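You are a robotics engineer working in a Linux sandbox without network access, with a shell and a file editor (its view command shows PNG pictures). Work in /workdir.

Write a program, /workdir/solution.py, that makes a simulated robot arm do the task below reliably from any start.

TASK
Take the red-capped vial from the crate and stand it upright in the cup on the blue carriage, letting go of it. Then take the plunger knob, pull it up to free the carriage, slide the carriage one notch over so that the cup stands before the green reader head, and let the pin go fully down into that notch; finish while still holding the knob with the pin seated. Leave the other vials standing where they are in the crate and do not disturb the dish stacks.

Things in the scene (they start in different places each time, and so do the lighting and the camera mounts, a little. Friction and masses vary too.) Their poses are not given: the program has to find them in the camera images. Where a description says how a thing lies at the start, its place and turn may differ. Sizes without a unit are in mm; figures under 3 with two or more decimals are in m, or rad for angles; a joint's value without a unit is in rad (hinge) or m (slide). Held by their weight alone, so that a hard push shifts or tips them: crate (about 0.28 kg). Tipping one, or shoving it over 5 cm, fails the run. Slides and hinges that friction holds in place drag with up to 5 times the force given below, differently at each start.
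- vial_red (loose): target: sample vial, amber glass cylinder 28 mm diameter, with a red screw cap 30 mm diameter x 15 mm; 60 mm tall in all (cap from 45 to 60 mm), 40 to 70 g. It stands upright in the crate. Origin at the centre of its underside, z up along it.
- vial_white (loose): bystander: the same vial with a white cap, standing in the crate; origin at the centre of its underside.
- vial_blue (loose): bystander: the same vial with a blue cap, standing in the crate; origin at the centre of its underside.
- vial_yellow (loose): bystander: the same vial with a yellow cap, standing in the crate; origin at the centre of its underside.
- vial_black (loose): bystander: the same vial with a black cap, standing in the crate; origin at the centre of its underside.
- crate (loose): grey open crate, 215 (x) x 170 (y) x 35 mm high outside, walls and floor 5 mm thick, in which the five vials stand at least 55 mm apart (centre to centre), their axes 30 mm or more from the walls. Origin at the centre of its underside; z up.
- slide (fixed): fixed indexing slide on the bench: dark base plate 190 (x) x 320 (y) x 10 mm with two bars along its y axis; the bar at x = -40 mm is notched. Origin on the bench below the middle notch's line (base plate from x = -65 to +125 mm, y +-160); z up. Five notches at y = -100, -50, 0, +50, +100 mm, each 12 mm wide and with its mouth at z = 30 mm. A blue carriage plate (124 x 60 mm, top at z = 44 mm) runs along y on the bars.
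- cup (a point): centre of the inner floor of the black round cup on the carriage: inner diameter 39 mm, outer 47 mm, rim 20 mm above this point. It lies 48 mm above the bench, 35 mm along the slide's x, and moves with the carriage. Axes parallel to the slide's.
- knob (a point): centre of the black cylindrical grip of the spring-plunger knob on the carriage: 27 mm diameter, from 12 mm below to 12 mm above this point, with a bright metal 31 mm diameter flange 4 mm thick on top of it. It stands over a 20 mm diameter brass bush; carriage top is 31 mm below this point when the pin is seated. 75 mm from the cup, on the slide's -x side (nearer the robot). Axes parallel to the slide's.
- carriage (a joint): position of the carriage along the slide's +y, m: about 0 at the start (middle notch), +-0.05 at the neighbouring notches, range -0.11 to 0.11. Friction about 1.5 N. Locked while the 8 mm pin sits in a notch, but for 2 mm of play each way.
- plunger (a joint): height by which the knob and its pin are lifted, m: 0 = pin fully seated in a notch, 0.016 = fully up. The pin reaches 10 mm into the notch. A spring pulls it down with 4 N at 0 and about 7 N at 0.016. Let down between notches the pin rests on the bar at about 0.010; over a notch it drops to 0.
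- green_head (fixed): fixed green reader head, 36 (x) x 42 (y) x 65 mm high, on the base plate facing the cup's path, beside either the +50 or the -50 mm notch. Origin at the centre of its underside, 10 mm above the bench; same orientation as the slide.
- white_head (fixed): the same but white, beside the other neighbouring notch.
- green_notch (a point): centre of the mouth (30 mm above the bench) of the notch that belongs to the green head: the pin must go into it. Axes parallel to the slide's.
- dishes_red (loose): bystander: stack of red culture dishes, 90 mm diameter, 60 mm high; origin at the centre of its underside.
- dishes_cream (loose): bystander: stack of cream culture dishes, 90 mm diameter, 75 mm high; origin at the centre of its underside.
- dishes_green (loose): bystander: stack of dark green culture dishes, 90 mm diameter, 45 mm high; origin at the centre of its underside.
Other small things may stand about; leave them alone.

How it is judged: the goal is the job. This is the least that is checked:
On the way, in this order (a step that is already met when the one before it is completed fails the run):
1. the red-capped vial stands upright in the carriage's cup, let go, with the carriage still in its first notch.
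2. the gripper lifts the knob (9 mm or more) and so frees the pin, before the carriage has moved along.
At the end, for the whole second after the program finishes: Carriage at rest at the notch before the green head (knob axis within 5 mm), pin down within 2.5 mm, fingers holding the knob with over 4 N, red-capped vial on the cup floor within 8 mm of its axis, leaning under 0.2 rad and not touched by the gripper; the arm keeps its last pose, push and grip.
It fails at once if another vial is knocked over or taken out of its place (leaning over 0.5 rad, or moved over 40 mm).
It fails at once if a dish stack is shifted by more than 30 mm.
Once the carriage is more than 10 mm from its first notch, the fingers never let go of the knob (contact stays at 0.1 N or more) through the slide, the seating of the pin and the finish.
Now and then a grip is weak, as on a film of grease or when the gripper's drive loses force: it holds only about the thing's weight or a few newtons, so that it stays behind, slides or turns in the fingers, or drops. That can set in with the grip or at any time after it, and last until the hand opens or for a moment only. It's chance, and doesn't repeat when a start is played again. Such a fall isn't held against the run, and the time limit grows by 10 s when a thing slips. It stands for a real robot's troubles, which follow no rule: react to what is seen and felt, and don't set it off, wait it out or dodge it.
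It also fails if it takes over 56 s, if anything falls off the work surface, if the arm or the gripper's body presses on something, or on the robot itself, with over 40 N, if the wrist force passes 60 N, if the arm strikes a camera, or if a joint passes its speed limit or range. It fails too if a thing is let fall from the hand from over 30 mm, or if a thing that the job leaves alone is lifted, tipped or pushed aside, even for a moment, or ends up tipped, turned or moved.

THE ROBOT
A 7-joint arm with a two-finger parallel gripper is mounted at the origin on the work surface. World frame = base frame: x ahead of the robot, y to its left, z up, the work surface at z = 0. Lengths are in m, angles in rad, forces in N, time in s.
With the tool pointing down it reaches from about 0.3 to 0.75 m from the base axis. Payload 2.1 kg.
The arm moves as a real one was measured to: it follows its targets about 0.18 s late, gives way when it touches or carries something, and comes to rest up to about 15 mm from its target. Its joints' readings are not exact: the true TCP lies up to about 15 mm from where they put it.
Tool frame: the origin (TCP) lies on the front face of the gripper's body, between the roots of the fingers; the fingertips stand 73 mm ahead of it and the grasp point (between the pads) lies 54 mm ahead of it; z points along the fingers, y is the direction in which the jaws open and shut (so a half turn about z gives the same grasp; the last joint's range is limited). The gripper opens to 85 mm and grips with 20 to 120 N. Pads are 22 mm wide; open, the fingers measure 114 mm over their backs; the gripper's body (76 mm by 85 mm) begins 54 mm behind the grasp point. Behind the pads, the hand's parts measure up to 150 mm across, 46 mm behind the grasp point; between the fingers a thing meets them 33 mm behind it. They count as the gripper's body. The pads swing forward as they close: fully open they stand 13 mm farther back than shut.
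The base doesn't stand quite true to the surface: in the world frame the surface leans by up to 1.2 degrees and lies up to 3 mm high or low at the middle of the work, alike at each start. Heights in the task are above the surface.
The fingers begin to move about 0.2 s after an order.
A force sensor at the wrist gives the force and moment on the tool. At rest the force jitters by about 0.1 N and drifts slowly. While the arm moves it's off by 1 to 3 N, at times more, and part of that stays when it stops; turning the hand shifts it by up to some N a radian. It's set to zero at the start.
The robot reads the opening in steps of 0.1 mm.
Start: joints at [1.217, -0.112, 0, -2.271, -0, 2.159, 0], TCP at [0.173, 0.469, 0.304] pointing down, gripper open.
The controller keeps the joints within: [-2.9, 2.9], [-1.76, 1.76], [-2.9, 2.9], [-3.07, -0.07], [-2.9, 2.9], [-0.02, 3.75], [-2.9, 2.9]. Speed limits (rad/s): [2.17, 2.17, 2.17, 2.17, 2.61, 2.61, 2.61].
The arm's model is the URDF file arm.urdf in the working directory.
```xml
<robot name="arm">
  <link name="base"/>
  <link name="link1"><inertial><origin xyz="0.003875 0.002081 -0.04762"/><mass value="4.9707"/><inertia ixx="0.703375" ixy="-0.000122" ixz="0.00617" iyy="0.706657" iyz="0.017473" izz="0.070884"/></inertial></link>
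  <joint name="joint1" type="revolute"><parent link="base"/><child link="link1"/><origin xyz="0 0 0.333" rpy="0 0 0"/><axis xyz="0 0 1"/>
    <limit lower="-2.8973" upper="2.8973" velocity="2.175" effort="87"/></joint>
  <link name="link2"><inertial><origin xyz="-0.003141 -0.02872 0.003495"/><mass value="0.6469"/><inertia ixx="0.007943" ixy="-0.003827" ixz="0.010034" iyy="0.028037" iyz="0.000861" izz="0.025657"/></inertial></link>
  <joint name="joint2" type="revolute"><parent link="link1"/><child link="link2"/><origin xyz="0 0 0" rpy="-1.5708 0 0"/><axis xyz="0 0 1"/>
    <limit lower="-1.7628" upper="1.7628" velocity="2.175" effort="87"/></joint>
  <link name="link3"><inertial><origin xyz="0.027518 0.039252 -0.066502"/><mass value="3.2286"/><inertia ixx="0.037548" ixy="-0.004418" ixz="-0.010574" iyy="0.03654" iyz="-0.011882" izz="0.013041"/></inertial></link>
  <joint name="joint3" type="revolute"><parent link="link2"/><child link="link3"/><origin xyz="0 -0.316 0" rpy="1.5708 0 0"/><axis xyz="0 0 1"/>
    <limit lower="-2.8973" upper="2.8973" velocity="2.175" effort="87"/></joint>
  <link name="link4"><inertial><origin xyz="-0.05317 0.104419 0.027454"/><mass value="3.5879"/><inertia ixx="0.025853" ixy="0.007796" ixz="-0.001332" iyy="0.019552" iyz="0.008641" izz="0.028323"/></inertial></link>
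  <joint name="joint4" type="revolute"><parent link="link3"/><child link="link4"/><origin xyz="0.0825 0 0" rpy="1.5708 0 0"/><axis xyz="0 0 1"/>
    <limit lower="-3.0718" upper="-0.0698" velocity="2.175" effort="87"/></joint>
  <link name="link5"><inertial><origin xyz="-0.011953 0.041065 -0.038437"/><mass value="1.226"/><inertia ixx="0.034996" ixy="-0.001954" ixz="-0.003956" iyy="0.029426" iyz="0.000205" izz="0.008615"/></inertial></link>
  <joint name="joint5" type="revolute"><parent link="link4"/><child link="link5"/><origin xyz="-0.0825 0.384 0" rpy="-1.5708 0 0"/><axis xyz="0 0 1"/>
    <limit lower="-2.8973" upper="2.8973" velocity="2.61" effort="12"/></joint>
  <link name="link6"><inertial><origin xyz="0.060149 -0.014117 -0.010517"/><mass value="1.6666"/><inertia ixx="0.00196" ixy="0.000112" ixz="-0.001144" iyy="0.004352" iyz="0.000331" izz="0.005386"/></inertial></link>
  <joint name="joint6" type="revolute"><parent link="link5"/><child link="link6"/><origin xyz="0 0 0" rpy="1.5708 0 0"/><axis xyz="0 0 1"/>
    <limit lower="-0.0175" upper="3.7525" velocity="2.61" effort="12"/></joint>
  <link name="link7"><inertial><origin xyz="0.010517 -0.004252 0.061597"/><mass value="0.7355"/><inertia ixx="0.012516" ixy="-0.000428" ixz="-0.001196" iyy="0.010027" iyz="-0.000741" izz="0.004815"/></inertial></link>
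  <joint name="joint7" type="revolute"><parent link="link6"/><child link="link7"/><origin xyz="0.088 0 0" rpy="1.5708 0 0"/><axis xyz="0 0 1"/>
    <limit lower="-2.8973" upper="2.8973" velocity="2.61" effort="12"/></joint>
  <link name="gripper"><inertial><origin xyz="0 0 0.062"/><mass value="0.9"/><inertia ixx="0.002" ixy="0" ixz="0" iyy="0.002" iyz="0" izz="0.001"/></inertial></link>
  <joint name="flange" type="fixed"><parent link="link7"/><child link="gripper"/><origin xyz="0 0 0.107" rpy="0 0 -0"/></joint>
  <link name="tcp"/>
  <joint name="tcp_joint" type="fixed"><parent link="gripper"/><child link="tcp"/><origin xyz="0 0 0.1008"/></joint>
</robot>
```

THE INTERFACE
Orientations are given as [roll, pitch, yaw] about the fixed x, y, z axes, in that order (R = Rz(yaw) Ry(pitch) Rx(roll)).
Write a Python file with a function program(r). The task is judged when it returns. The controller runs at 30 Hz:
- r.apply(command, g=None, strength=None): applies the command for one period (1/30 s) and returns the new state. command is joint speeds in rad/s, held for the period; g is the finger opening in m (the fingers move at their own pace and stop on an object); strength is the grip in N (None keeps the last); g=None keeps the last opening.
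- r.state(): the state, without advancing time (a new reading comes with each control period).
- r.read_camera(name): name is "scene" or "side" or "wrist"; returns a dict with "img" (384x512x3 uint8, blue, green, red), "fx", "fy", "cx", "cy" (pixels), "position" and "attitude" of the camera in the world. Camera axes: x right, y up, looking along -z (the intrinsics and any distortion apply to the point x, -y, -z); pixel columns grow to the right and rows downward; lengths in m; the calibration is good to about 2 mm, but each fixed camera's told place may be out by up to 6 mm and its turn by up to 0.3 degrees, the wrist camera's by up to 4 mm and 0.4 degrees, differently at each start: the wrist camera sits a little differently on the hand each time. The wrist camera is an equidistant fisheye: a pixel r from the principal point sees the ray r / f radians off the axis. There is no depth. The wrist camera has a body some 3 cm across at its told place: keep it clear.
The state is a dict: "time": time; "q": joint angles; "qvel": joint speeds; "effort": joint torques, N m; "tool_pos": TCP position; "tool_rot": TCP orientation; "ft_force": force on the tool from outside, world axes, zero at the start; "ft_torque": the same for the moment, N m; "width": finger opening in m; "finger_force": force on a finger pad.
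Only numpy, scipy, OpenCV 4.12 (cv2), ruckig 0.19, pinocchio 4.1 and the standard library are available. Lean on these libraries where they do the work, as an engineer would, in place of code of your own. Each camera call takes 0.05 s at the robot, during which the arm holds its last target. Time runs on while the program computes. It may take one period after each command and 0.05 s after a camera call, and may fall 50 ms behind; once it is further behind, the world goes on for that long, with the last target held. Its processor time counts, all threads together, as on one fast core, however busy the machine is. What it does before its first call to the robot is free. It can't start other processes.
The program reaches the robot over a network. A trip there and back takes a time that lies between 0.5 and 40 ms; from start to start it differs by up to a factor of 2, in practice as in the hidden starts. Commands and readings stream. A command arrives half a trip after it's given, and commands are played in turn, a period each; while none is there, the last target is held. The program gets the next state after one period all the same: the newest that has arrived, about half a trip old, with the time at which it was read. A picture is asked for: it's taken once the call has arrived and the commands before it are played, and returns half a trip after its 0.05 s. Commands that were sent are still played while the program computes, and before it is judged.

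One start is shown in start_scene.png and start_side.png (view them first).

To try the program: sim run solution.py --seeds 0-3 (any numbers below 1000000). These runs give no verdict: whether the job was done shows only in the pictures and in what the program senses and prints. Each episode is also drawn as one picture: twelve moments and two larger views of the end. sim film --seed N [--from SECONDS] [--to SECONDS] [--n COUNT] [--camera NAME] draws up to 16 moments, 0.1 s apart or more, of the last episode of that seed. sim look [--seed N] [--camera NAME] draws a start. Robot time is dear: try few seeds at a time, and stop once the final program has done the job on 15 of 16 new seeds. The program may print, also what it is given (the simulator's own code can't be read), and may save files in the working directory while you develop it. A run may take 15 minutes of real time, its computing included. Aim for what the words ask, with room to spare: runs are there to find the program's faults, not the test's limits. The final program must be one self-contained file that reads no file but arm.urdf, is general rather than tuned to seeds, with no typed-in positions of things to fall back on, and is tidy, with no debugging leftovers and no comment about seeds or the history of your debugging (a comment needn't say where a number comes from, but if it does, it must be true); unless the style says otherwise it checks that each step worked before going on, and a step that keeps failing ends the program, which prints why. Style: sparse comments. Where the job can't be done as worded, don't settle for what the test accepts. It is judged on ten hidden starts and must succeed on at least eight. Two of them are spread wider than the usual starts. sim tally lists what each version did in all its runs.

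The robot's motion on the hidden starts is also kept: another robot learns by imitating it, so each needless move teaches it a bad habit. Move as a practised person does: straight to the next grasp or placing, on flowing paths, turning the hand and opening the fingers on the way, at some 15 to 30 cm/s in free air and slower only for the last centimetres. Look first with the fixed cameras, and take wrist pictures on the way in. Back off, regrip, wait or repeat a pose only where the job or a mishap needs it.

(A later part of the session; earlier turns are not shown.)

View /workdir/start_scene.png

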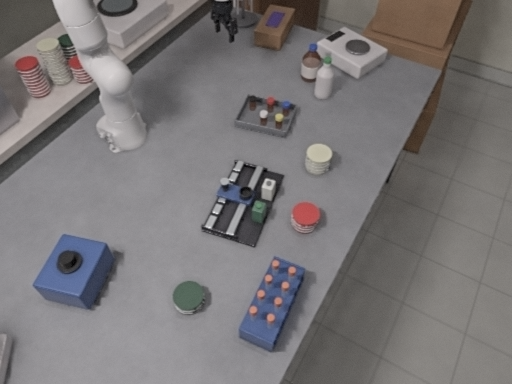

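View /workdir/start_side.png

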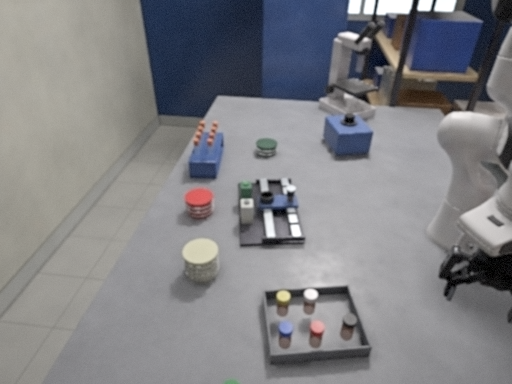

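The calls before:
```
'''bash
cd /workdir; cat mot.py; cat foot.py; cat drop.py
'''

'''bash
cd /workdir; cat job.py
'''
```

```text


# ---------------------------------------------------------------- arm

DT = 1 / 30
# The "hand" frame lies midway between the fingertips, z up the fingers towards the wrist.
HAND = pin.SE3(np.diag([1.0, -1.0, -1.0]), UP * 0.072)
# The servo's springs, dampers and friction, fitted to logged joint torques.
JOINT_SPRING, TOOL_SPRING = np.array([50, 38, 48, 22, 34, 31, 11.5]), np.repeat([310.0, 11.0], 3)
JOINT_DAMPER, TOOL_DAMPER = np.array([8.3, 7, 7.5, 5.7, 4, 3.9, 1.8]), np.repeat([27.0, 1.4], 3)
FRICTION = np.array([0.5, 1.1, 0.65, 1.17, 1.0, 0.42, 0.54])
BIAS = np.array([0.2, -0.4, 0.6, -0.35, 0.07, -0.05, -0.03])
GAIN_P, GAIN_I, GAIN_D, GAIN_F = 0.8, 1.5, 0.12, 8.0
EASE = np.array([1, 1, 0.2, 1, 1, 1, 1])  # keeps the elbow from swinging out
TRIM_LIMIT = np.repeat([0.015, 0.05], 3)
FAST, SLOW = 0.27, 0.03
TURN_RATE = np.array([0.5, 0.5, 1.0])
ACCELERATION = np.array([0.6, 0.6, 0.7, 2.5, 2.5, 3.0])
JERK = np.array([3.0, 3.0, 4.0, 15.0, 15.0, 15.0])
BUMP = 12.0


def as_pose(x):
    return pin.SE3(pin.rpy.rpyToMatrix(np.array(x[3:])), np.array(x[:3]))


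def as_vector(pose):
    return np.concatenate([pose.translation, pin.rpy.matrixToRpy(pose.rotation)])


def offset(point):
    return pin.SE3(np.eye(3), np.array(point, float))


def gap(a, b):
    return np.concatenate([a.translation - b.translation, pin.log3(a.rotation @ b.rotation.T)])


class Arm:
    """Follows a jerk-limited reference for the hand, whose height is steered apart from the rest."""

    def __init__(self, robot):
        self.model = pin.buildModelFromUrdf("arm.urdf")
        self.model.armature[:] = 0.08
        tcp = self.model.frames[self.model.getFrameId("tcp")]
        self.hand = self.model.addFrame(pin.Frame("hand", tcp.parentJoint, tcp.placement * HAND, pin.OP_FRAME))
        self.data = self.model.createData()
        self.otg, self.plan, self.out = Ruckig(6, DT), InputParameter(6), OutputParameter(6)
        # Axes are timed one by one: stretched to a common time, an axis can swing out past its goal.
        self.plan.synchronization = Synchronization.No
        self.plan.max_acceleration, self.plan.max_jerk = list(ACCELERATION), list(JERK)
        self.limits = np.array([FAST, FAST, FAST, *TURN_RATE])
        self.opening, self.strength, self.watch = None, None, None
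        self.trim, self.load, self.guided = np.zeros(6), np.zeros(3), False
        self.unloaded, self.pressed = np.zeros(3), 0
        self.robot = robot
        self.state = robot.state()
        self.command = np.array(self.state["q"])
        self.stop()
        self.mount = self.pose.actInv(View(robot.read_camera("wrist"), True).pose)

    @property
    def pose(self):
        return as_pose([*self.state["tool_pos"], *self.state["tool_rot"]]) * HAND

    @property
    def push(self):
        return self.state["ft_force"] - self.unloaded

    @property
    def reference(self):
        return np.array(self.plan.current_position)

    @property
    def to_go(self):
        return np.array(self.plan.target_position) - self.reference

    @property
    def miss(self):
        return np.array(self.plan.target_position[:3]) - self.pose.translation

    def look(self):
        """A wrist picture and the hand's pose when it was taken."""
        self.skip = 1
        self.step()
        view = View(self.robot.read_camera("wrist"), True)
        self.skip = 1
        hand, half = view.pose * self.mount.inverse(), self.state["width"] / 2
        view.fingertips = view.project(np.array([hand.act(np.array([-0.011, y, 0.0])) for y in (-half, half)]))
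        return view, hand

    def stop(self):
        self.plan.current_position = self.plan.target_position = list(as_vector(self.pose))
        self.plan.current_velocity = self.plan.current_acceleration = [0.0] * 6
        self.path = deque([np.array(self.state["q"])] * 5, 5)
        self.skip = 0

    def aim(self, pose, speed=FAST):
        """Sets the goal for everything but the height."""
        goal = as_vector(pose)
        goal[2] = self.plan.target_position[2]
        self.plan.target_position = list(goal)
        left = np.abs(self.to_go)
        duration = max(np.linalg.norm(left[:2]) / speed, *(left[3:] / TURN_RATE), 1e-3)
        self.limits[:2] = np.maximum(left[:2] / duration, 0.15 * speed)
        self.limits[3:] = np.maximum(left[3:] / duration, 0.15 * TURN_RATE)
        scale = np.ones(6)
        if np.linalg.norm(self.plan.current_velocity[:2]) < 0.002:
            scale[:2] = self.limits[:2] / self.limits[:2].max()
        self.plan.max_acceleration, self.plan.max_jerk = list(scale * ACCELERATION), list(scale * JERK)

    def climb(self, z, speed):
        goal = self.plan.target_position
        goal[2], self.limits[2] = z, speed
        self.plan.target_position = goal

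    def brake(self):
        speed = np.array(self.plan.current_velocity)
        if speed[2] < -0.01:
            self.stop()
        else:
            self.plan.target_position = list(self.reference + speed * (0.1 + np.abs(speed) / self.plan.max_acceleration / 2))

    def kinematics(self, q):
        jacobian = pin.computeFrameJacobian(self.model, self.data, q, self.hand, pin.LOCAL_WORLD_ALIGNED)
        eased = EASE[:, None] * jacobian.T
        inverse = eased @ np.linalg.inv(jacobian @ eased + 1e-4 * np.eye(6))
        return pin.updateFramePlacement(self.model, self.data, self.hand).copy(), jacobian, inverse

    def solve(self, pose, q, rounds=3):
        for _ in range(rounds):
            at, _, inverse = self.kinematics(q)
            q = q + inverse @ gap(pose, at)
        return np.clip(q, self.model.lowerPositionLimit + 0.1, self.model.upperPositionLimit - 0.1)

    def effort_to(self, pose):
        """Joint travel needed to reach a pose from here; infinite if the way nears a limit or a singularity."""
        q, travel = self.path[-1], 0.0
        for x in np.linspace(self.reference, as_vector(pose), 12)[1:]:
            after = self.solve(as_pose(x), q)
            at, jacobian, _ = self.kinematics(after)
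            margin = np.minimum(after - self.model.lowerPositionLimit, self.model.upperPositionLimit - after).min()
            if np.abs(gap(as_pose(x), at)).max() > 0.003 or margin < 0.15 or np.linalg.norm(jacobian, -2) < 0.08:
                return np.inf
            q, travel = after, travel + np.abs(after - q).max()
        return travel if self.data.oMi[5].translation[2] > 0.18 else np.inf

    def step(self):
        # A picture holds the target for two periods: the reference skips one before it and one after.
        for _ in range(1 + self.skip):
            self.plan.max_velocity = list(np.maximum(self.limits, np.abs(self.plan.current_velocity) - 0.008))
            self.otg.update(self.plan, self.out)
            self.out.pass_to_input(self.plan)
            self.path.append(self.solve(as_pose(self.reference), self.path[-1]))
        stale, self.skip = self.skip, 0
        path = np.array(self.path)
        q, speeds = path[-2], np.diff(path, axis=0) / DT
        speed, acceleration = speeds[-1], (speeds[-1] - speeds[-2]) / DT
        _, jacobian, inverse = self.kinematics(q)

        error, drift = np.zeros((2, 6))
        if not stale:
            error = gap(self.kinematics(path[0])[0], self.pose)
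            drift = jacobian @ (speeds[0] - self.state["qvel"])
        calm = 1 / (1 + (np.linalg.norm(jacobian[:3] @ speeds[0]) / 0.08) ** 2)
        if not self.guided:
            self.trim = np.clip(self.trim + GAIN_I * DT * calm * error, -TRIM_LIMIT, TRIM_LIMIT)

        spring = np.diag(JOINT_SPRING) + jacobian.T * TOOL_SPRING @ jacobian
        damper = np.diag(JOINT_DAMPER) + jacobian.T * TOOL_DAMPER @ jacobian
        torque = (pin.crba(self.model, self.data, q) @ acceleration + damper @ speed + jacobian[:3].T @ self.load
                  + BIAS + 0.85 * FRICTION * np.tanh((speed + GAIN_F * inverse @ error) / 0.03))
        target = q + np.linalg.solve(spring, torque) + inverse @ (self.trim + GAIN_P * error + GAIN_D * drift)
        target = np.clip(target, self.model.lowerPositionLimit + 0.03, self.model.upperPositionLimit - 0.03)
        command = (target - self.command) / DT
        command /= max(1.0, np.max(np.abs(command) / (0.7 * self.model.velocityLimit)))
        self.command = self.command + command * DT
        self.state = self.robot.apply(command, self.opening, self.strength)
        if not self.guided:
            self.feel()
        if self.watch:
            self.watch()

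    def feel(self):
        """Follows the force sensor's drift in free air and stops at anything hard."""
        push = np.linalg.norm(self.push)
        self.unloaded = self.unloaded + (0.06 if push < 3 else 0.015) * self.push
        self.pressed = self.pressed + 1 if push > BUMP else 0
        if self.pressed == 3:
            self.stop()
            self.trim[:] = 0
            raise Bump("the hand met something")

    def until(self, done, limit=6.0):
        for _ in range(int(limit / DT)):
            if done():
                return True
            self.step()
        return bool(done())

    def pause(self, seconds):
        self.until(lambda: False, seconds)

    def within(self, distance, angle):
        self.until(lambda: np.linalg.norm(self.to_go[:2]) < distance and np.abs(self.to_go[3:]).max() < angle)

    def lined_up(self, tolerance):
        return np.linalg.norm(self.miss[:2]) < tolerance and np.abs(gap(as_pose(self.plan.target_position), self.pose)[3:]).max() < 0.04

    def lower(self, z, slow_for=0.0):
        """Goes down to z, slowly for the last stretch; stops and returns True on touching something."""
        stages = [(0.055 if slow_for else 0.07, slow_for + 0.006, 6.0)]
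        if slow_for:
            stages += [(SLOW, slow_for - 0.003, 6.0), (SLOW, 0.0002, 3.0)]
        for speed, left, limit in stages:
            self.climb(z, speed)
            self.until(lambda: self.to_go[2] > -left or self.push[2] > limit)
            if self.push[2] > limit:
                self.stop()
                return True
        return False

    def grip(self, strength):
        """Closes the fingers and returns the width at which they stop."""
        self.opening, self.strength = 0.0, strength
        widths = []

        def closed():
            widths.append(self.state["width"])
            return len(widths) > 8 and widths[-3] - widths[-1] < 0.0003 and widths[-1] < widths[0] - 0.002

        self.until(closed, 1.8)
        return self.state["width"]

    def release(self, opening):
        self.opening = opening
        return self.until(lambda: self.state["width"] > opening - 0.012, 1.5)



import pickle as _pk, time as _tm, os as _os
np.set_printoptions(precision=1, suppress=True, linewidth=200)
_program = program
class _R:
    def __init__(s, r): s.r = r; s.log = []; s.pics = []; s.arm=None
    def state(s): return s.r.state()
    def apply(s, c, g=None, strength=None):
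        st = s.r.apply(c, g, strength); a=_ARM[0]
        s.log.append(dict(st, ref=a.reference, goal=np.array(a.plan.target_position), exp=as_vector(a.kinematics(a.path[1])[0]), trim=a.trim.copy(), hand=as_vector(as_pose([*st["tool_pos"], *st["tool_rot"]]) * HAND), g=g, cmd=np.array(c))); return st
    def read_camera(s, n):
        c = s.r.read_camera(n); s.pics.append(dict(c, name=n, k=len(s.log))); return c
_ARM=[]
_init=Arm.__init__
def _i(self,r): _ARM[:]=[self]; _init(self,r)
Arm.__init__=_i
def program(r):
    w = _R(r)
    try: _program(w)
    finally:
        tag='%04d'%(abs(w.pics[1]['position'][0])*1e7%1e4)
        print('log',tag); _pk.dump(dict(log=w.log, pics=w.pics), open('data/r_%s.pkl' % tag, 'wb'))
def dbg(*a): print('   %.2f'%_ARM[0].state['time'],*a)
_app=_R.apply
def _apply(s,c,g=None,strength=None):
    if not hasattr(s,'n'):
        s.n=None;s.left=5
    if s.n is None and s.log and s.log[-1]['finger_force']>20:
        s.n=len(s.log)+int(LO+(HI-LO)*((abs(s.pics[1]['position'][0])*1e7%100)/100))
    if s.n is not None and len(s.log)>=s.n and s.left>0:
        if s.left==5: dbg('FORCED DROP',_ARM[0].reference[:3]*1e3)
        s.left-=1;g=.034
    return _app(s,c,g,strength)
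_R.apply=_apply
```

```text
# ---------------------------------------------------------------- the vial's pose and the room round it

CAP = UP * (VIAL_H - CAP_H / 2)
VIAL_DEPTH, KNOB_DEPTH = 0.023, 0.031
VIAL_OPENING, KNOB_OPENING = 0.054, 0.060
# A grasp gives the hand's pose from the vial's; with some the vial can be stood up, with others only moved.
Grasp = namedtuple("Grasp", "pose opening width stands_up")


def fit_vial(view, guesses, shift, lean, least=0.5, enough=0.7):
    """The vial's pose from the first guess that fits well, else from the best; None if none fits."""
    best, best_share = None, least
    sigma = np.array([shift, shift, shift, lean, lean, 0.005])
    for guess in guesses:
        pose, _, share = fit_edges(view, vial_edges, guess, np.zeros(0), sigma, (7, 3, 2, 1.5), 2)
        dbg('vial', pose.act(UP*.05) * 1e3, pose.rotation[:,2]*1e3, round(share,2))
        if np.linalg.norm(pose.act(CAP) - guess.act(CAP)) > 0.008 + 2 * shift:
            continue
        if share > best_share:
            best, best_share = pose, share
        if share > enough:
            break
    return best


def find_cap(view, near, z, reach):
    """Where a cap-sized red patch lies on the level plane at z, or None."""
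    step = max(0.002, reach / 80)
    grid = make_grid(near[:2] - reach, near[:2] + reach, step)
    red = view.plan(grid, z)["red"]
    uv = view.project(np.insert(grid, 2, z, 2))
    red *= np.all((uv > 0) & (uv < view.img.shape[1::-1]), 2)
    place, strength = peak(spot(red, step, 0.010, (0.026, 0.038)), grid)
    if strength < 0.4:
        return None
    weight = red ** 4 * (np.linalg.norm(grid - place, axis=2) < 0.024)
    return np.append(np.tensordot(weight, grid, 2) / weight.sum(), z)


def fit_fallen_vial(view, cap, bench):
    """Tries standing and lying poses whose cap is on the line of sight through the given point."""
    def posed(rotation, height):
        centre = view.pos + (cap - view.pos) * (bench + height - view.pos[2]) / (cap[2] - view.pos[2])
        return pin.SE3(rotation, centre - rotation @ CAP)

    def amber(pose):
        body = np.array([pose.act(UP * z) for z in (0.004, 0.012, 0.02, 0.028)])
        return np.minimum(view.sample(view.project(body)[None]) @ RED, 20).sum()

    lying = [posed(turn(yaw) @ pin.exp3(np.array([0, np.pi / 2, 0])), CAP_R + 0.004) for yaw in np.arange(0, 6.28, 0.13)]
    scores = np.array([amber(pose) for pose in lying])
    best = lying[np.argmax(scores + np.roll(scores, 1) + np.roll(scores, -1) + np.roll(scores, 2) + np.roll(scores, -2))]
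    lying = [posed(turn(yaw) @ best.rotation, CAP_R + floor) for yaw in (0, -0.2, 0.2) for floor in (0.003, 0.025)]
    standing = [posed(np.eye(3), CAP[2] + floor) for floor in (CRATE_FLOOR, CUP[2])]
    # Seen from above, a standing vial fits the cap of a lying one fairly well, but not the other way round.
    pose = fit_vial(view, lying, 0.01, 0.04, least=0.62, enough=0.9)
    return fit_vial(view, standing, 0.01, 0.015, least=0.7, enough=0.9) if pose is None else pose


def block(low, high, spacing=0.008):
    axes = [np.linspace(a, b, int((b - a) / spacing) + 2) for a, b in zip(low, high)]
    return np.stack(np.meshgrid(*axes), -1).reshape(-1, 3)


def moved(pose, points):
    return points @ pose.rotation.T + pose.translation


def post(place, radius, height):
    return np.vstack([rim(np.append(place, z), radius, GREY)[::2, :3] for z in np.arange(height, 0, -0.008)])


@cache
def hand_points(opening):
    half = opening / 2
    side = np.vstack([block((-0.011, half, 0.003), (0.011, half + 0.015, 0.04)),
                      block((-0.019, half - 0.01, 0.045), (0.019, half + 0.032, 0.08), 0.015)])
    return np.vstack([side, side * (1, -1, 1), block((-0.038, -0.043, 0.073), (0.038, 0.043, 0.17), 0.02),
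                      block((-0.092, -0.035, 0.125), (-0.056, 0.0, 0.16), 0.02),
                      block((-0.05, -0.05, 0.18), (0.05, 0.05, 0.3), 0.03)])


def slide_points():
    bars = [block((x - BAR_HALF, -BAR_END, 0), (x + BAR_HALF, BAR_END, BAR_Z)) for x in (KNOB_TOP[0], CUP[0])]
    ends = [block((-0.065, y - 0.005, 0), (0.06, y + 0.005, BAR_Z)) for y in (-BAR_END, BAR_END)]
    heads = [block((HEAD_X - 0.018, y - 0.021, 0), (HEAD_X + 0.018, y + 0.021, 0.081)) for y in (-PITCH, PITCH)]
    plate = block((PLATE_X[0], -PLATE_HALF, BAR_Z), (PLATE_X[1], PLATE_HALF, PLATE_Z))
    return np.vstack([*bars, *ends, *heads, plate, post(KNOB_TOP[:2], FLANGE_R, KNOB_TOP[2]), post(CUP[:2], 0.0235, 0.068)])


def crate_points():
    points = block((*-CRATE_HALF, 0), (*CRATE_HALF, CRATE_H), 0.005)
    return points[np.max(np.abs(points[:, :2]) - CRATE_HALF, 1) > -0.006]


def is_standing(vial):
    return vial.rotation[2, 2] > 0.85


def grasp_standing(vial, yaw):
    return vial * pin.SE3(turn(yaw - heading(vial.rotation)), UP * (VIAL_H - VIAL_DEPTH))


def grasp_lying(vial, lean, flip):
    """The hand leans over the cap's end, so that it leans the other way once the vial is upright."""
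    axis = vial.rotation[:, 2]
    rotation = turn(np.arctan2(axis[1], axis[0])) @ pin.exp3(np.array([0, lean, 0])) @ turn(flip)
    depth = (CAP_R - 0.003 - 0.011 * np.sin(lean)) / np.cos(lean)
    return pin.SE3(rotation, vial.act(UP * (VIAL_H - CAP_H)) - depth * rotation[:, 2])


def grasp_from_above(vial, yaw, along, aside):
    axis = vial.rotation[:, 2]
    level = turn(np.arctan2(axis[1], axis[0]))
    return pin.SE3(level @ turn(yaw), vial.act(UP * along) + level @ (0, aside, -0.009))


def lying_grasps():
    """Grasps for a lying vial, the most useful first."""
    for opening, lean, flip in product((VIAL_OPENING, 0.044), (0.8, 0.6, 0.4), (0, np.pi)):
        yield Grasp(partial(grasp_lying, lean=lean, flip=flip), opening, 2 * CAP_R, True)
    for along, yaw in product((0.03, 0.045, 0.014), (0, np.pi)):
        yield Grasp(partial(grasp_from_above, yaw=yaw, along=along, aside=0), 0.044, 2 * VIAL_R, False)
    for aside, yaw in product((0, -0.005, 0.005), (-np.pi / 2, np.pi / 2)):
        yield Grasp(partial(grasp_from_above, yaw=yaw, along=VIAL_H / 2, aside=aside), 0.076, VIAL_H, False)


# ---------------------------------------------------------------- the job

LIFT = 0.015
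TRAVEL_Z, LOOK_Z = 0.125, 0.17
WEAK_GRIP, JAMMED = 12.0, 18.0
GIVE = 0.00015  # m/N that the hand falls short of its joint readings under a side load
TRIES = 4


class Job:
    def __init__(self, robot):
        self.arm = Arm(robot)
        self.first_views = self.fixed_views()
        red, others = find_vials(self.first_views)
        self.slide, self.side = find_slide(self.first_views)
        self.vial = offset([*red, CRATE_FLOOR])
        self.vials = np.vstack([red, red + others])
        self.obstacles = cKDTree(np.vstack([post(place, CAP_R, CRATE_FLOOR + VIAL_H) for place in self.vials[1:]]))
        self.home = None
        self.carriage, self.slide_seen = 0.0, False
        self.grasp, self.held, self.eye_bias = None, None, 0.0
        self.view = self.seated = self.knob_in_hand = None
        self.flange_zero, self.drag = 0.0, 3.0

    def run(self):
        self.load_vial()
        self.free_pin_and_slide()
        self.seat_pin()

    def say(self, text):
        print(f"{self.arm.state['time']:5.1f} s  {text}")

    def fixed_views(self):
        return [View(self.arm.robot.read_camera(name), False) for name in ("scene", "side")]

    def on_carriage(self, point):
        return self.slide * offset(point + [0, self.carriage, 0])

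    def insist(self, see):
        for _ in range(3):
            if see():
                return True
            self.arm.pause(0.1)
        return False

    def see_slide(self, view, close=False):
        guess = self.slide
        if not self.slide_seen:
            place = guess.translation[:2]
            guess, _ = match_slide([view], place - 0.04, place + 0.04, heading(guess.rotation) + np.array([-0.05, 0, 0.05]))
        lean = 0.002 if close else 0.03
        sigma = np.array([0.01, 0.01, 0.015, lean, lean, 0.05, 0.003])
        pose, joints, share = fit_edges(view, slide_edges, guess, np.array([self.carriage]), sigma, (8, 4, 2))
        dbg('slide', as_vector(pose) * 1e3, joints * 1e3, round(share,2))
        if share > 0.6:
            self.slide, self.carriage, self.slide_seen = pose, joints[0], True
        return share > 0.6

    # The vial.

    def load_vial(self):
        lost = False
        for _ in range(TRIES + 2):
            try:
                if lost:
                    self.find_vial_again()
                if not self.in_cup():
                    self.pick_vial()
                    self.lift_vial()
                    if self.grasp.stands_up:
                        self.place_vial()
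                    else:
                        self.lay_vial_in_the_open()
            except Mishap as mishap:
                self.say(mishap)
                self.arm.watch, lost = None, True
                continue
            lost = True
            if self.in_cup():
                self.say("vial stands in the cup")
                return
        raise Failure("the vial could not be stood in the cup")

    def in_cup(self):
        off = self.on_carriage(CUP).actInv(self.vial.act(CAP)) - CAP
        return is_standing(self.vial) and np.linalg.norm(off[:2]) < 0.009 and abs(off[2]) < 0.011

    def spot_vial(self):
        """Moves the vial's estimate onto the red patch in a new wrist picture, which it returns."""
        view, _ = self.arm.look()
        expected = self.vial.act(CAP)
        cap = find_cap(view, expected, expected[2], 0.05)
        if cap is None:
            return None
        self.vial = offset(cap - expected) * self.vial
        return view

    def see_vial(self):
        before = self.vial
        view = self.spot_vial()
        if view is None:
            return False
        guesses = [self.vial, before] if is_standing(before) else [before, self.vial]
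        pose = fit_vial(view, guesses, 0.01 if self.home is None else 0.005, 0.015)
        self.vial = before if pose is None else pose
        return pose is not None

    def see_held(self, view, hand):
        """Updates the vial's pose in the hand and returns how far it has slid."""
        guesses = [hand * offset(-UP * slip) * self.held for slip in (0, 0.008, 0.016)]
        pose = fit_vial(view, guesses, 0.004, 0.03)
        if pose is None:
            return 0.0
        before, self.held = self.held, hand.actInv(pose)
        dbg('held', as_vector(self.held) * 1e3)
        if self.grasp.stands_up:
            self.eye_bias = np.clip(self.held.act(CAP)[1], -0.004, 0.004)
        return before.translation[2] - self.held.translation[2]

    def room(self, pose, opening=VIAL_OPENING):
        points = moved(pose, hand_points(opening))
        return min(0.02, self.obstacles.query(points[points[:, 2] < 0.15], distance_upper_bound=0.02)[0].min())

    def choose_grasp(self):
        if is_standing(self.vial):
            handy = heading(self.slide.rotation if self.home is None else self.arm.pose.rotation)
            yaw = max(np.clip(handy, -0.8, 0.8) + np.arange(-1.5, 1.6, 0.1),
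                      key=lambda y: self.room(grasp_standing(self.vial, y)) - 0.004 * abs(y - handy))
            return Grasp(partial(grasp_standing, yaw=yaw), VIAL_OPENING, 2 * CAP_R, True)
        options = [(self.room(g.pose(self.vial), g.opening), g) for g in lying_grasps()]
        options = [(room, g) for room, g in options if room > 0.0025 and np.isfinite(self.arm.effort_to(g.pose(self.vial)))]
        dbg(len(options), "options")
        if not options:
            raise Failure("there is no room for the fingers round the fallen vial")
        return max(options, key=lambda option: min(option[0], 0.007))[1]

    def pick_vial(self):
        arm = self.arm
        self.grasp, standing = self.choose_grasp(), is_standing(self.vial)
        arm.opening = self.grasp.opening

        def goal():
            return self.grasp.pose(self.vial)

        def head_for(clearance, speed):
            arm.aim(goal())
            arm.climb(goal().translation[2] + clearance, speed)

        away = gap(goal(), arm.pose)
        if np.linalg.norm(away[:2]) > 0.006 or np.linalg.norm(away[3:]) > 0.15 or away[2] < -0.08:
            if arm.reference[2] < TRAVEL_Z - 0.02:
                arm.climb(TRAVEL_Z, 0.2)
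                arm.until(lambda: arm.to_go[2] < 0.03)
            clearance = max(0.085, TRAVEL_Z - goal().translation[2])
            head_for(clearance, max(0.03, abs(away[2] + clearance) / (np.linalg.norm(away[:2]) / FAST + 0.6)))
            arm.within(0.025, 0.1)
            if self.home is None:
                self.spot_vial()
            head_for(0.047 if standing else 0.07, 0.11)
            arm.until(lambda: arm.to_go[2] > -0.03 and np.linalg.norm(arm.to_go[:2]) < 0.005)
            for _ in range(2):
                if not self.insist(self.see_vial):
                    raise Mishap("the vial is not where it was seen")
                arm.aim(goal())
                if np.linalg.norm(arm.to_go[:2]) < 0.009:
                    break
                arm.within(0.003, 0.1)
        head_for(min(0.03 if standing else 0.06, arm.reference[2] - goal().translation[2]), 0.1)
        if not arm.until(lambda: arm.lined_up(0.004 if standing else 0.002), 3):
            raise Mishap("the hand does not settle over the vial")
        if self.home is None:
            self.home = self.vial.translation.copy()

        z = goal().translation[2]
        if standing:
            blocked = arm.lower(z)
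        else:
            # The fingertips feel for the surface, then leave room to swing forward.
            arm.lower(z - 0.012, 0.028)
            blocked = arm.reference[2] > z + 0.008
            arm.climb(arm.reference[2] + 0.005, SLOW)
        if blocked:
            raise Mishap("the fingers met something on the way down")
        width = arm.grip(40)
        dbg('grip', width, arm.miss * 1e3)
        if abs(width - self.grasp.width) > 0.006:
            raise Mishap("the fingers did not close on the vial")
        self.held = arm.pose.actInv(self.vial)
        if standing:
            self.held = self.held * pin.SE3(turn(-heading(self.held.rotation)), np.zeros(3))
        dbg('held', as_vector(self.held) * 1e3)

    def check_held(self):
        if self.arm.state["width"] < self.grasp.width - 0.008:
            raise Mishap("the vial slipped out of the fingers")

    def lift_vial(self):
        arm = self.arm
        arm.watch = self.check_held
        start = arm.reference[2]

        def weak():
            return arm.state["finger_force"] < WEAK_GRIP

        arm.climb(start + 0.105, 0.2)
        arm.until(lambda: weak() or arm.reference[2] > start + 0.035)
        if weak() or self.see_held(*arm.look()) > 0.011:
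            arm.stop()
            arm.lower(start, 0.012)
            raise Mishap("weak grip: the vial is set down again")
        arm.until(lambda: arm.reference[2] > start + (0.055 if is_standing(self.vial) else 0.095))

    def lay_vial_in_the_open(self):
        """Lays a vial that was hemmed in on free bench, its cap away from the robot if the wrist allows."""
        arm = self.arm
        here = arm.pose * self.held
        low, high = sorted((self.slide.translation[1], self.home[1]))
        places = np.insert(make_grid((0.36, low), (0.65, high), 0.02).reshape(-1, 2), 2, CAP_R, 1)
        merit = np.minimum(self.obstacles.query(places)[0], 0.12) - 0.1 * np.linalg.norm(places - here.translation, axis=1)
        place = places[np.argmax(merit)] + UP * (self.home[2] - CRATE_FLOOR)
        axis = here.rotation[:, 2]
        outward = np.arctan2(place[1], place[0]) - np.arctan2(axis[1], axis[0])
        for extra in 0, 0.6, -0.6, 1.2, -1.2, -outward:
            rotation = turn(outward + extra) @ here.rotation
            goal = pin.SE3(rotation, place - rotation[:, 2] * VIAL_H / 2) * self.held.inverse()
            if np.isfinite(arm.effort_to(goal)):
                break
        arm.aim(goal)
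        arm.within(0.02, 0.1)
        arm.climb(goal.translation[2] + 0.03, 0.15)
        arm.until(lambda: arm.to_go[2] > -0.025)
        arm.lower(goal.translation[2] - 0.015, 0.035)
        arm.watch = None
        self.vial = arm.pose * self.held
        arm.release(self.grasp.width + 0.022)

    def choose_turn(self):
        """The vial's turn in the cup, which sets the side from which a leaning hand comes."""
        if self.held.rotation[2, 2] > 0.95:
            return turn(0)

        def merit(yaw):
            pose = self.on_carriage(CUP) * pin.SE3(turn(yaw), np.zeros(3)) * self.held.inverse()
            room = min(self.room(pose), 0.012)
            return room - 0.002 * self.arm.effort_to(offset(UP * 0.03) * pose) if room > 0.005 else -np.inf

        yaw = max(np.arange(0, 6.28, np.pi / 12), key=merit)
        if not np.isfinite(merit(yaw)):
            raise Failure("the cup cannot be reached with this grasp")
        return turn(yaw)

    def place_vial(self):
        arm = self.arm
        twist = pin.SE3(self.choose_turn(), np.zeros(3))

        def goal():
            return self.on_carriage(CUP) * twist * self.held.inverse()

        def head_for(clearance, speed):
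            arm.aim(goal())
            arm.climb(goal().translation[2] + clearance, speed)

        def see_both():
            view, hand = arm.look()
            self.see_held(view, hand)
            return self.see_slide(view)

        def insert():
            head_for(0.068, 0.2)
            arm.within(0.075, 0.2)
            self.see_slide(arm.look()[0])
            head_for(0.062, 0.06)
            arm.within(0.03, 0.08)
            head_for(0.035, 0.07)
            arm.within(0.004, 0.03)
            if not self.insist(see_both):
                raise Failure("the wrist camera cannot find the slide")
            head_for(0.026, 0.07)
            if not arm.until(lambda: arm.lined_up(0.003), 2):
                return False
            arm.lower(goal().translation[2] - 0.009, 0.02)
            dbg('touch', (arm.pose.translation - goal().translation) * 1e3)
            return arm.reference[2] < goal().translation[2] + 0.011

        for _ in range(TRIES):
            with suppress(Bump):
                if insert():
                    break
            self.say("the vial did not reach the cup's floor")
            arm.climb(arm.reference[2] + 0.04, 0.12)
            arm.until(lambda: arm.to_go[2] < 0.015)
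        else:
            raise Failure("the vial does not go into the cup")

        arm.watch = None
        self.vial = arm.pose * self.held
        if not arm.release(KNOB_OPENING):
            raise Failure("the fingers do not open")
        view, _ = arm.look()
        self.see_slide(view)
        seen = find_cap(view, self.vial.translation, self.vial.act(UP * VIAL_H)[2], 0.05) is not None
        pose = fit_vial(view, [self.vial, self.on_carriage(CUP)], 0.004, 0.02) if seen else None
        if pose is not None:
            self.vial = pose
        if pose is None or not self.in_cup():
            raise Mishap("the vial is not seen standing in the cup")

    def map_obstacles(self):
        shift = np.zeros(3) if self.home is None else self.home - [*self.vials[0], CRATE_FLOOR]
        near_crate = [post(place, CAP_R, CRATE_FLOOR + VIAL_H) for place in self.vials[1:]]
        things = coloured_things(self.first_views)
        things = things[np.linalg.norm((things - self.slide.translation)[:, :2], axis=1) > 0.13]
        things = things[np.linalg.norm(things[:, None, :2] - self.vials, axis=2).min(1) > 0.045]
        near_crate += [moved(find_crate(self.first_views, self.vials), crate_points()), things]
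        slide = moved(self.slide, slide_points()) + (0 if self.slide_seen else shift)
        self.obstacles = cKDTree(np.vstack([np.vstack(near_crate) + shift, slide]))

    def find_vial_again(self):
        arm = self.arm
        arm.brake()
        arm.release(self.grasp.opening)
        last = self.vial
        if is_standing(last) and np.linalg.norm((last.translation - arm.pose.translation)[:2]) < 0.02:
            if self.see_vial() and np.abs(gap(self.vial, last)[:3]).max() < 0.015:
                return
        arm.climb(LOOK_Z, 0.2)
        arm.until(lambda: arm.reference[2] > TRAVEL_Z)
        bench = 0.0 if self.home is None else self.home[2] - CRATE_FLOOR
        level = turn(np.clip(heading(arm.pose.rotation), -1.2, 1.2))

        def look_at(point):
            arm.aim(pin.SE3(level, point + 0.03 * level[:, 0]))
            arm.until(lambda: np.abs(arm.to_go).max() < 0.004)

        look_at(np.array(arm.plan.target_position[:3]))
        before = None
        for _ in range(12):
            view, _ = arm.look()
            cap = find_cap(view, view.pos, bench + 0.025, 0.25)
            dbg('cap', cap)
            if cap is None:
                cap = find_fallen_cap(self.fixed_views())
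                dbg('fixed cap', cap)
                if cap is None:
                    look_at(arm.reference[:3] - 0.1 * unit(arm.reference[:3] * (1, 1, 0)) * (arm.reference[0] > 0.4))
                    continue
            elif np.linalg.norm(cap[:2] - view.pos[:2] - 0.03 * level[:2, 0]) < 0.08:
                at_rest = before is not None and np.linalg.norm(cap - before) < 0.002
                pose = fit_fallen_vial(view, cap, bench) if at_rest else None
                if pose is not None:
                    self.vial = pose
                    self.see_slide(view)
                    self.map_obstacles()
                    self.say(f"vial found {'standing' if is_standing(pose) else 'lying'}")
                    return
                if not at_rest:
                    before = cap
                    arm.pause(0.25)
                    continue
                level = level @ turn(-0.6 * np.sign(heading(level) + 1e-3))
            if not 0.28 < np.linalg.norm(cap[:2]) < 0.8:
                raise Failure("the fallen vial lies out of reach")
            look_at(cap)
        raise Failure("the vial cannot be found again")

    # The knob.

    @property
    def rise(self):
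        return self.slide.rotation[:, 2] @ (self.arm.pose.translation - self.seated.translation)

    @property
    def notch_error(self):
        return self.side * PITCH - self.carriage

    def see_plunger(self):
        """Measures the carriage's place afresh and returns the plunger's height."""
        def see():
            self.view, hand = self.arm.look()
            self.carriage = self.slide.actInv(hand.act(self.knob_in_hand))[1]
            return self.see_slide(self.view, close=True)

        if not self.insist(see):
            raise Failure("the wrist camera cannot find the slide")
        h = flange_height(self.view, self.on_carriage(KNOB_TOP)) - self.flange_zero
        dbg('plunger', h*1e3, self.rise*1e3, self.arm.push, self.arm.state['finger_force'])
        return h

    def take_knob(self):
        arm = self.arm

        def grasp():
            return self.on_carriage(KNOB_TOP - [0, self.eye_bias, KNOB_DEPTH])

        # From the cup the open fingers slide straight back off the vial and round the knob.
        away = grasp().actInv(arm.pose)
        if abs(away.translation[1]) > 0.008 or np.linalg.norm(pin.log3(away.rotation)) > 0.15 or away.translation[2] > 0.045:
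            arm.opening = KNOB_OPENING
            arm.climb(self.slide.translation[2] + 0.145, 0.15)
            arm.until(lambda: arm.to_go[2] < 0.02)
            arm.aim(grasp())
            arm.until(lambda: np.abs(arm.to_go).max() < 0.02)
            if not self.insist(lambda: self.see_slide(arm.look()[0])):
                raise Failure("the wrist camera cannot find the slide")
            arm.aim(grasp())
            arm.climb(grasp().translation[2] + KNOB_DEPTH + 0.008, 0.12)
            arm.until(lambda: arm.lined_up(0.004), 2)
            arm.lower(grasp().translation[2])
        else:
            arm.aim(grasp())
            arm.climb(grasp().translation[2], 0.045)
        if not arm.until(lambda: np.linalg.norm(arm.miss) < 0.005, 3):
            return False
        arm.guided = True
        width = arm.grip(60)
        dbg('grip', width, arm.miss * 1e3, arm.push)
        arm.stop()
        self.seated = arm.pose
        self.knob_in_hand = arm.pose.actInv(self.on_carriage(KNOB_TOP).translation)
        self.flange_zero = 0.0
        self.flange_zero = self.see_plunger()
        return 0.023 < width < 0.034

    def bear_spring(self):
        self.arm.load = UP * np.clip(3 - self.arm.push[2], 0, 4 + 3 * np.clip(self.rise / 0.016, 0, 1))

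    def lift_knob(self):
        arm = self.arm
        arm.watch = self.bear_spring
        arm.climb(arm.reference[2] - self.rise + LIFT, 0.05)
        arm.until(lambda: self.rise > LIFT - 0.0025, 1.0)
        return self.see_plunger() > 0.0105 and arm.state["finger_force"] > WEAK_GRIP

    def slide_carriage(self):
        arm = self.arm
        axis = self.slide.rotation[:, 1] * np.sign(self.notch_error)
        start, distance = arm.pose.translation, abs(self.notch_error)
        height = arm.plan.target_position[2] + distance * axis[2]

        def left():
            return distance + GIVE * self.drag - axis @ (arm.pose.translation - start)

        def jammed():
            return -axis @ arm.push > JAMMED

        def bear_loads():
            if left() > 0.008:
                self.drag += 0.3 * (np.clip(-axis @ arm.push, 0, 8) - self.drag)
            self.bear_spring()
            arm.load = arm.load + self.drag * axis

        def push_on(beyond, speed):
            arm.aim(pin.SE3(self.seated.rotation, start + axis * (distance + beyond)), speed)

        arm.watch = bear_loads
        arm.climb(height, 0.003)
        if distance > 0.008:
            push_on(0, 0.07)
            arm.until(lambda: left() < 0.012 or jammed(), 1.5)
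            push_on(GIVE * self.drag + 0.001, 0.03)
            arm.until(lambda: left() < 0.0015 or jammed() or np.linalg.norm(arm.to_go[:2]) < 0.0002, 1.0)
        if left() > 0.0015 and not jammed():
            push_on(0.015, 0.01)
            arm.until(lambda: left() < 0.0012 or jammed(), 1.5)
        arm.stop()
        arm.climb(height, 0.02)
        arm.watch = self.bear_spring
        self.see_plunger()

    def lower_knob(self):
        arm = self.arm
        arm.watch, arm.load = None, UP * 2
        arm.climb(arm.reference[2] - self.rise - 0.006, 0.04)
        felt = deque([0.0] * 2, 2)

        def rests():
            felt.append(arm.push[2])
            return min(felt) > 2

        arm.until(rests, 0.9)
        arm.stop()
        arm.trim[:], arm.load = 0, -UP * 4
        arm.pause(0.2)

    def free_pin_and_slide(self):
        arm = self.arm
        for _ in range(TRIES):
            with suppress(Bump):
                if self.take_knob():
                    if self.lift_knob():
                        self.slide_carriage()
                        if abs(self.carriage) > 0.007:
                            return
                    self.lower_knob()
            self.say("the pin did not come free: taking the knob again")
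            arm.load = np.zeros(3)
            arm.release(KNOB_OPENING - 0.01)
            arm.guided = False
        raise Failure("the pin cannot be freed")

    def seat_pin(self):
        height = LIFT
        for _ in range(TRIES):
            if abs(self.notch_error) > 0.0017 and height > 0.007:
                self.slide_carriage()
            self.lower_knob()
            height = self.see_plunger()
            resting = self.arm.push[2] > 0.5
            if height < (0.004 if resting else 0.0015) and abs(self.notch_error) < 0.004:
                break
            self.say("the pin is not seated yet")
            if height > 0.007:
                self.lift_knob()
        else:
            raise Failure("the pin does not go into the notch")
        if not self.arm.until(lambda: self.arm.state["finger_force"] > 5, 1.0):
            raise Failure("the pin is seated, but the grip on the knob has gone weak")
        self.say(f"pin seated, carriage {1000 * self.carriage:+.1f} mm from the middle notch, "
                 f"knob held with {self.arm.state['finger_force']:.0f} N")


def program(r):
    try:
        Job(r).run()
    except Failure as failure:
        print(f"Stopped: {failure}")
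```

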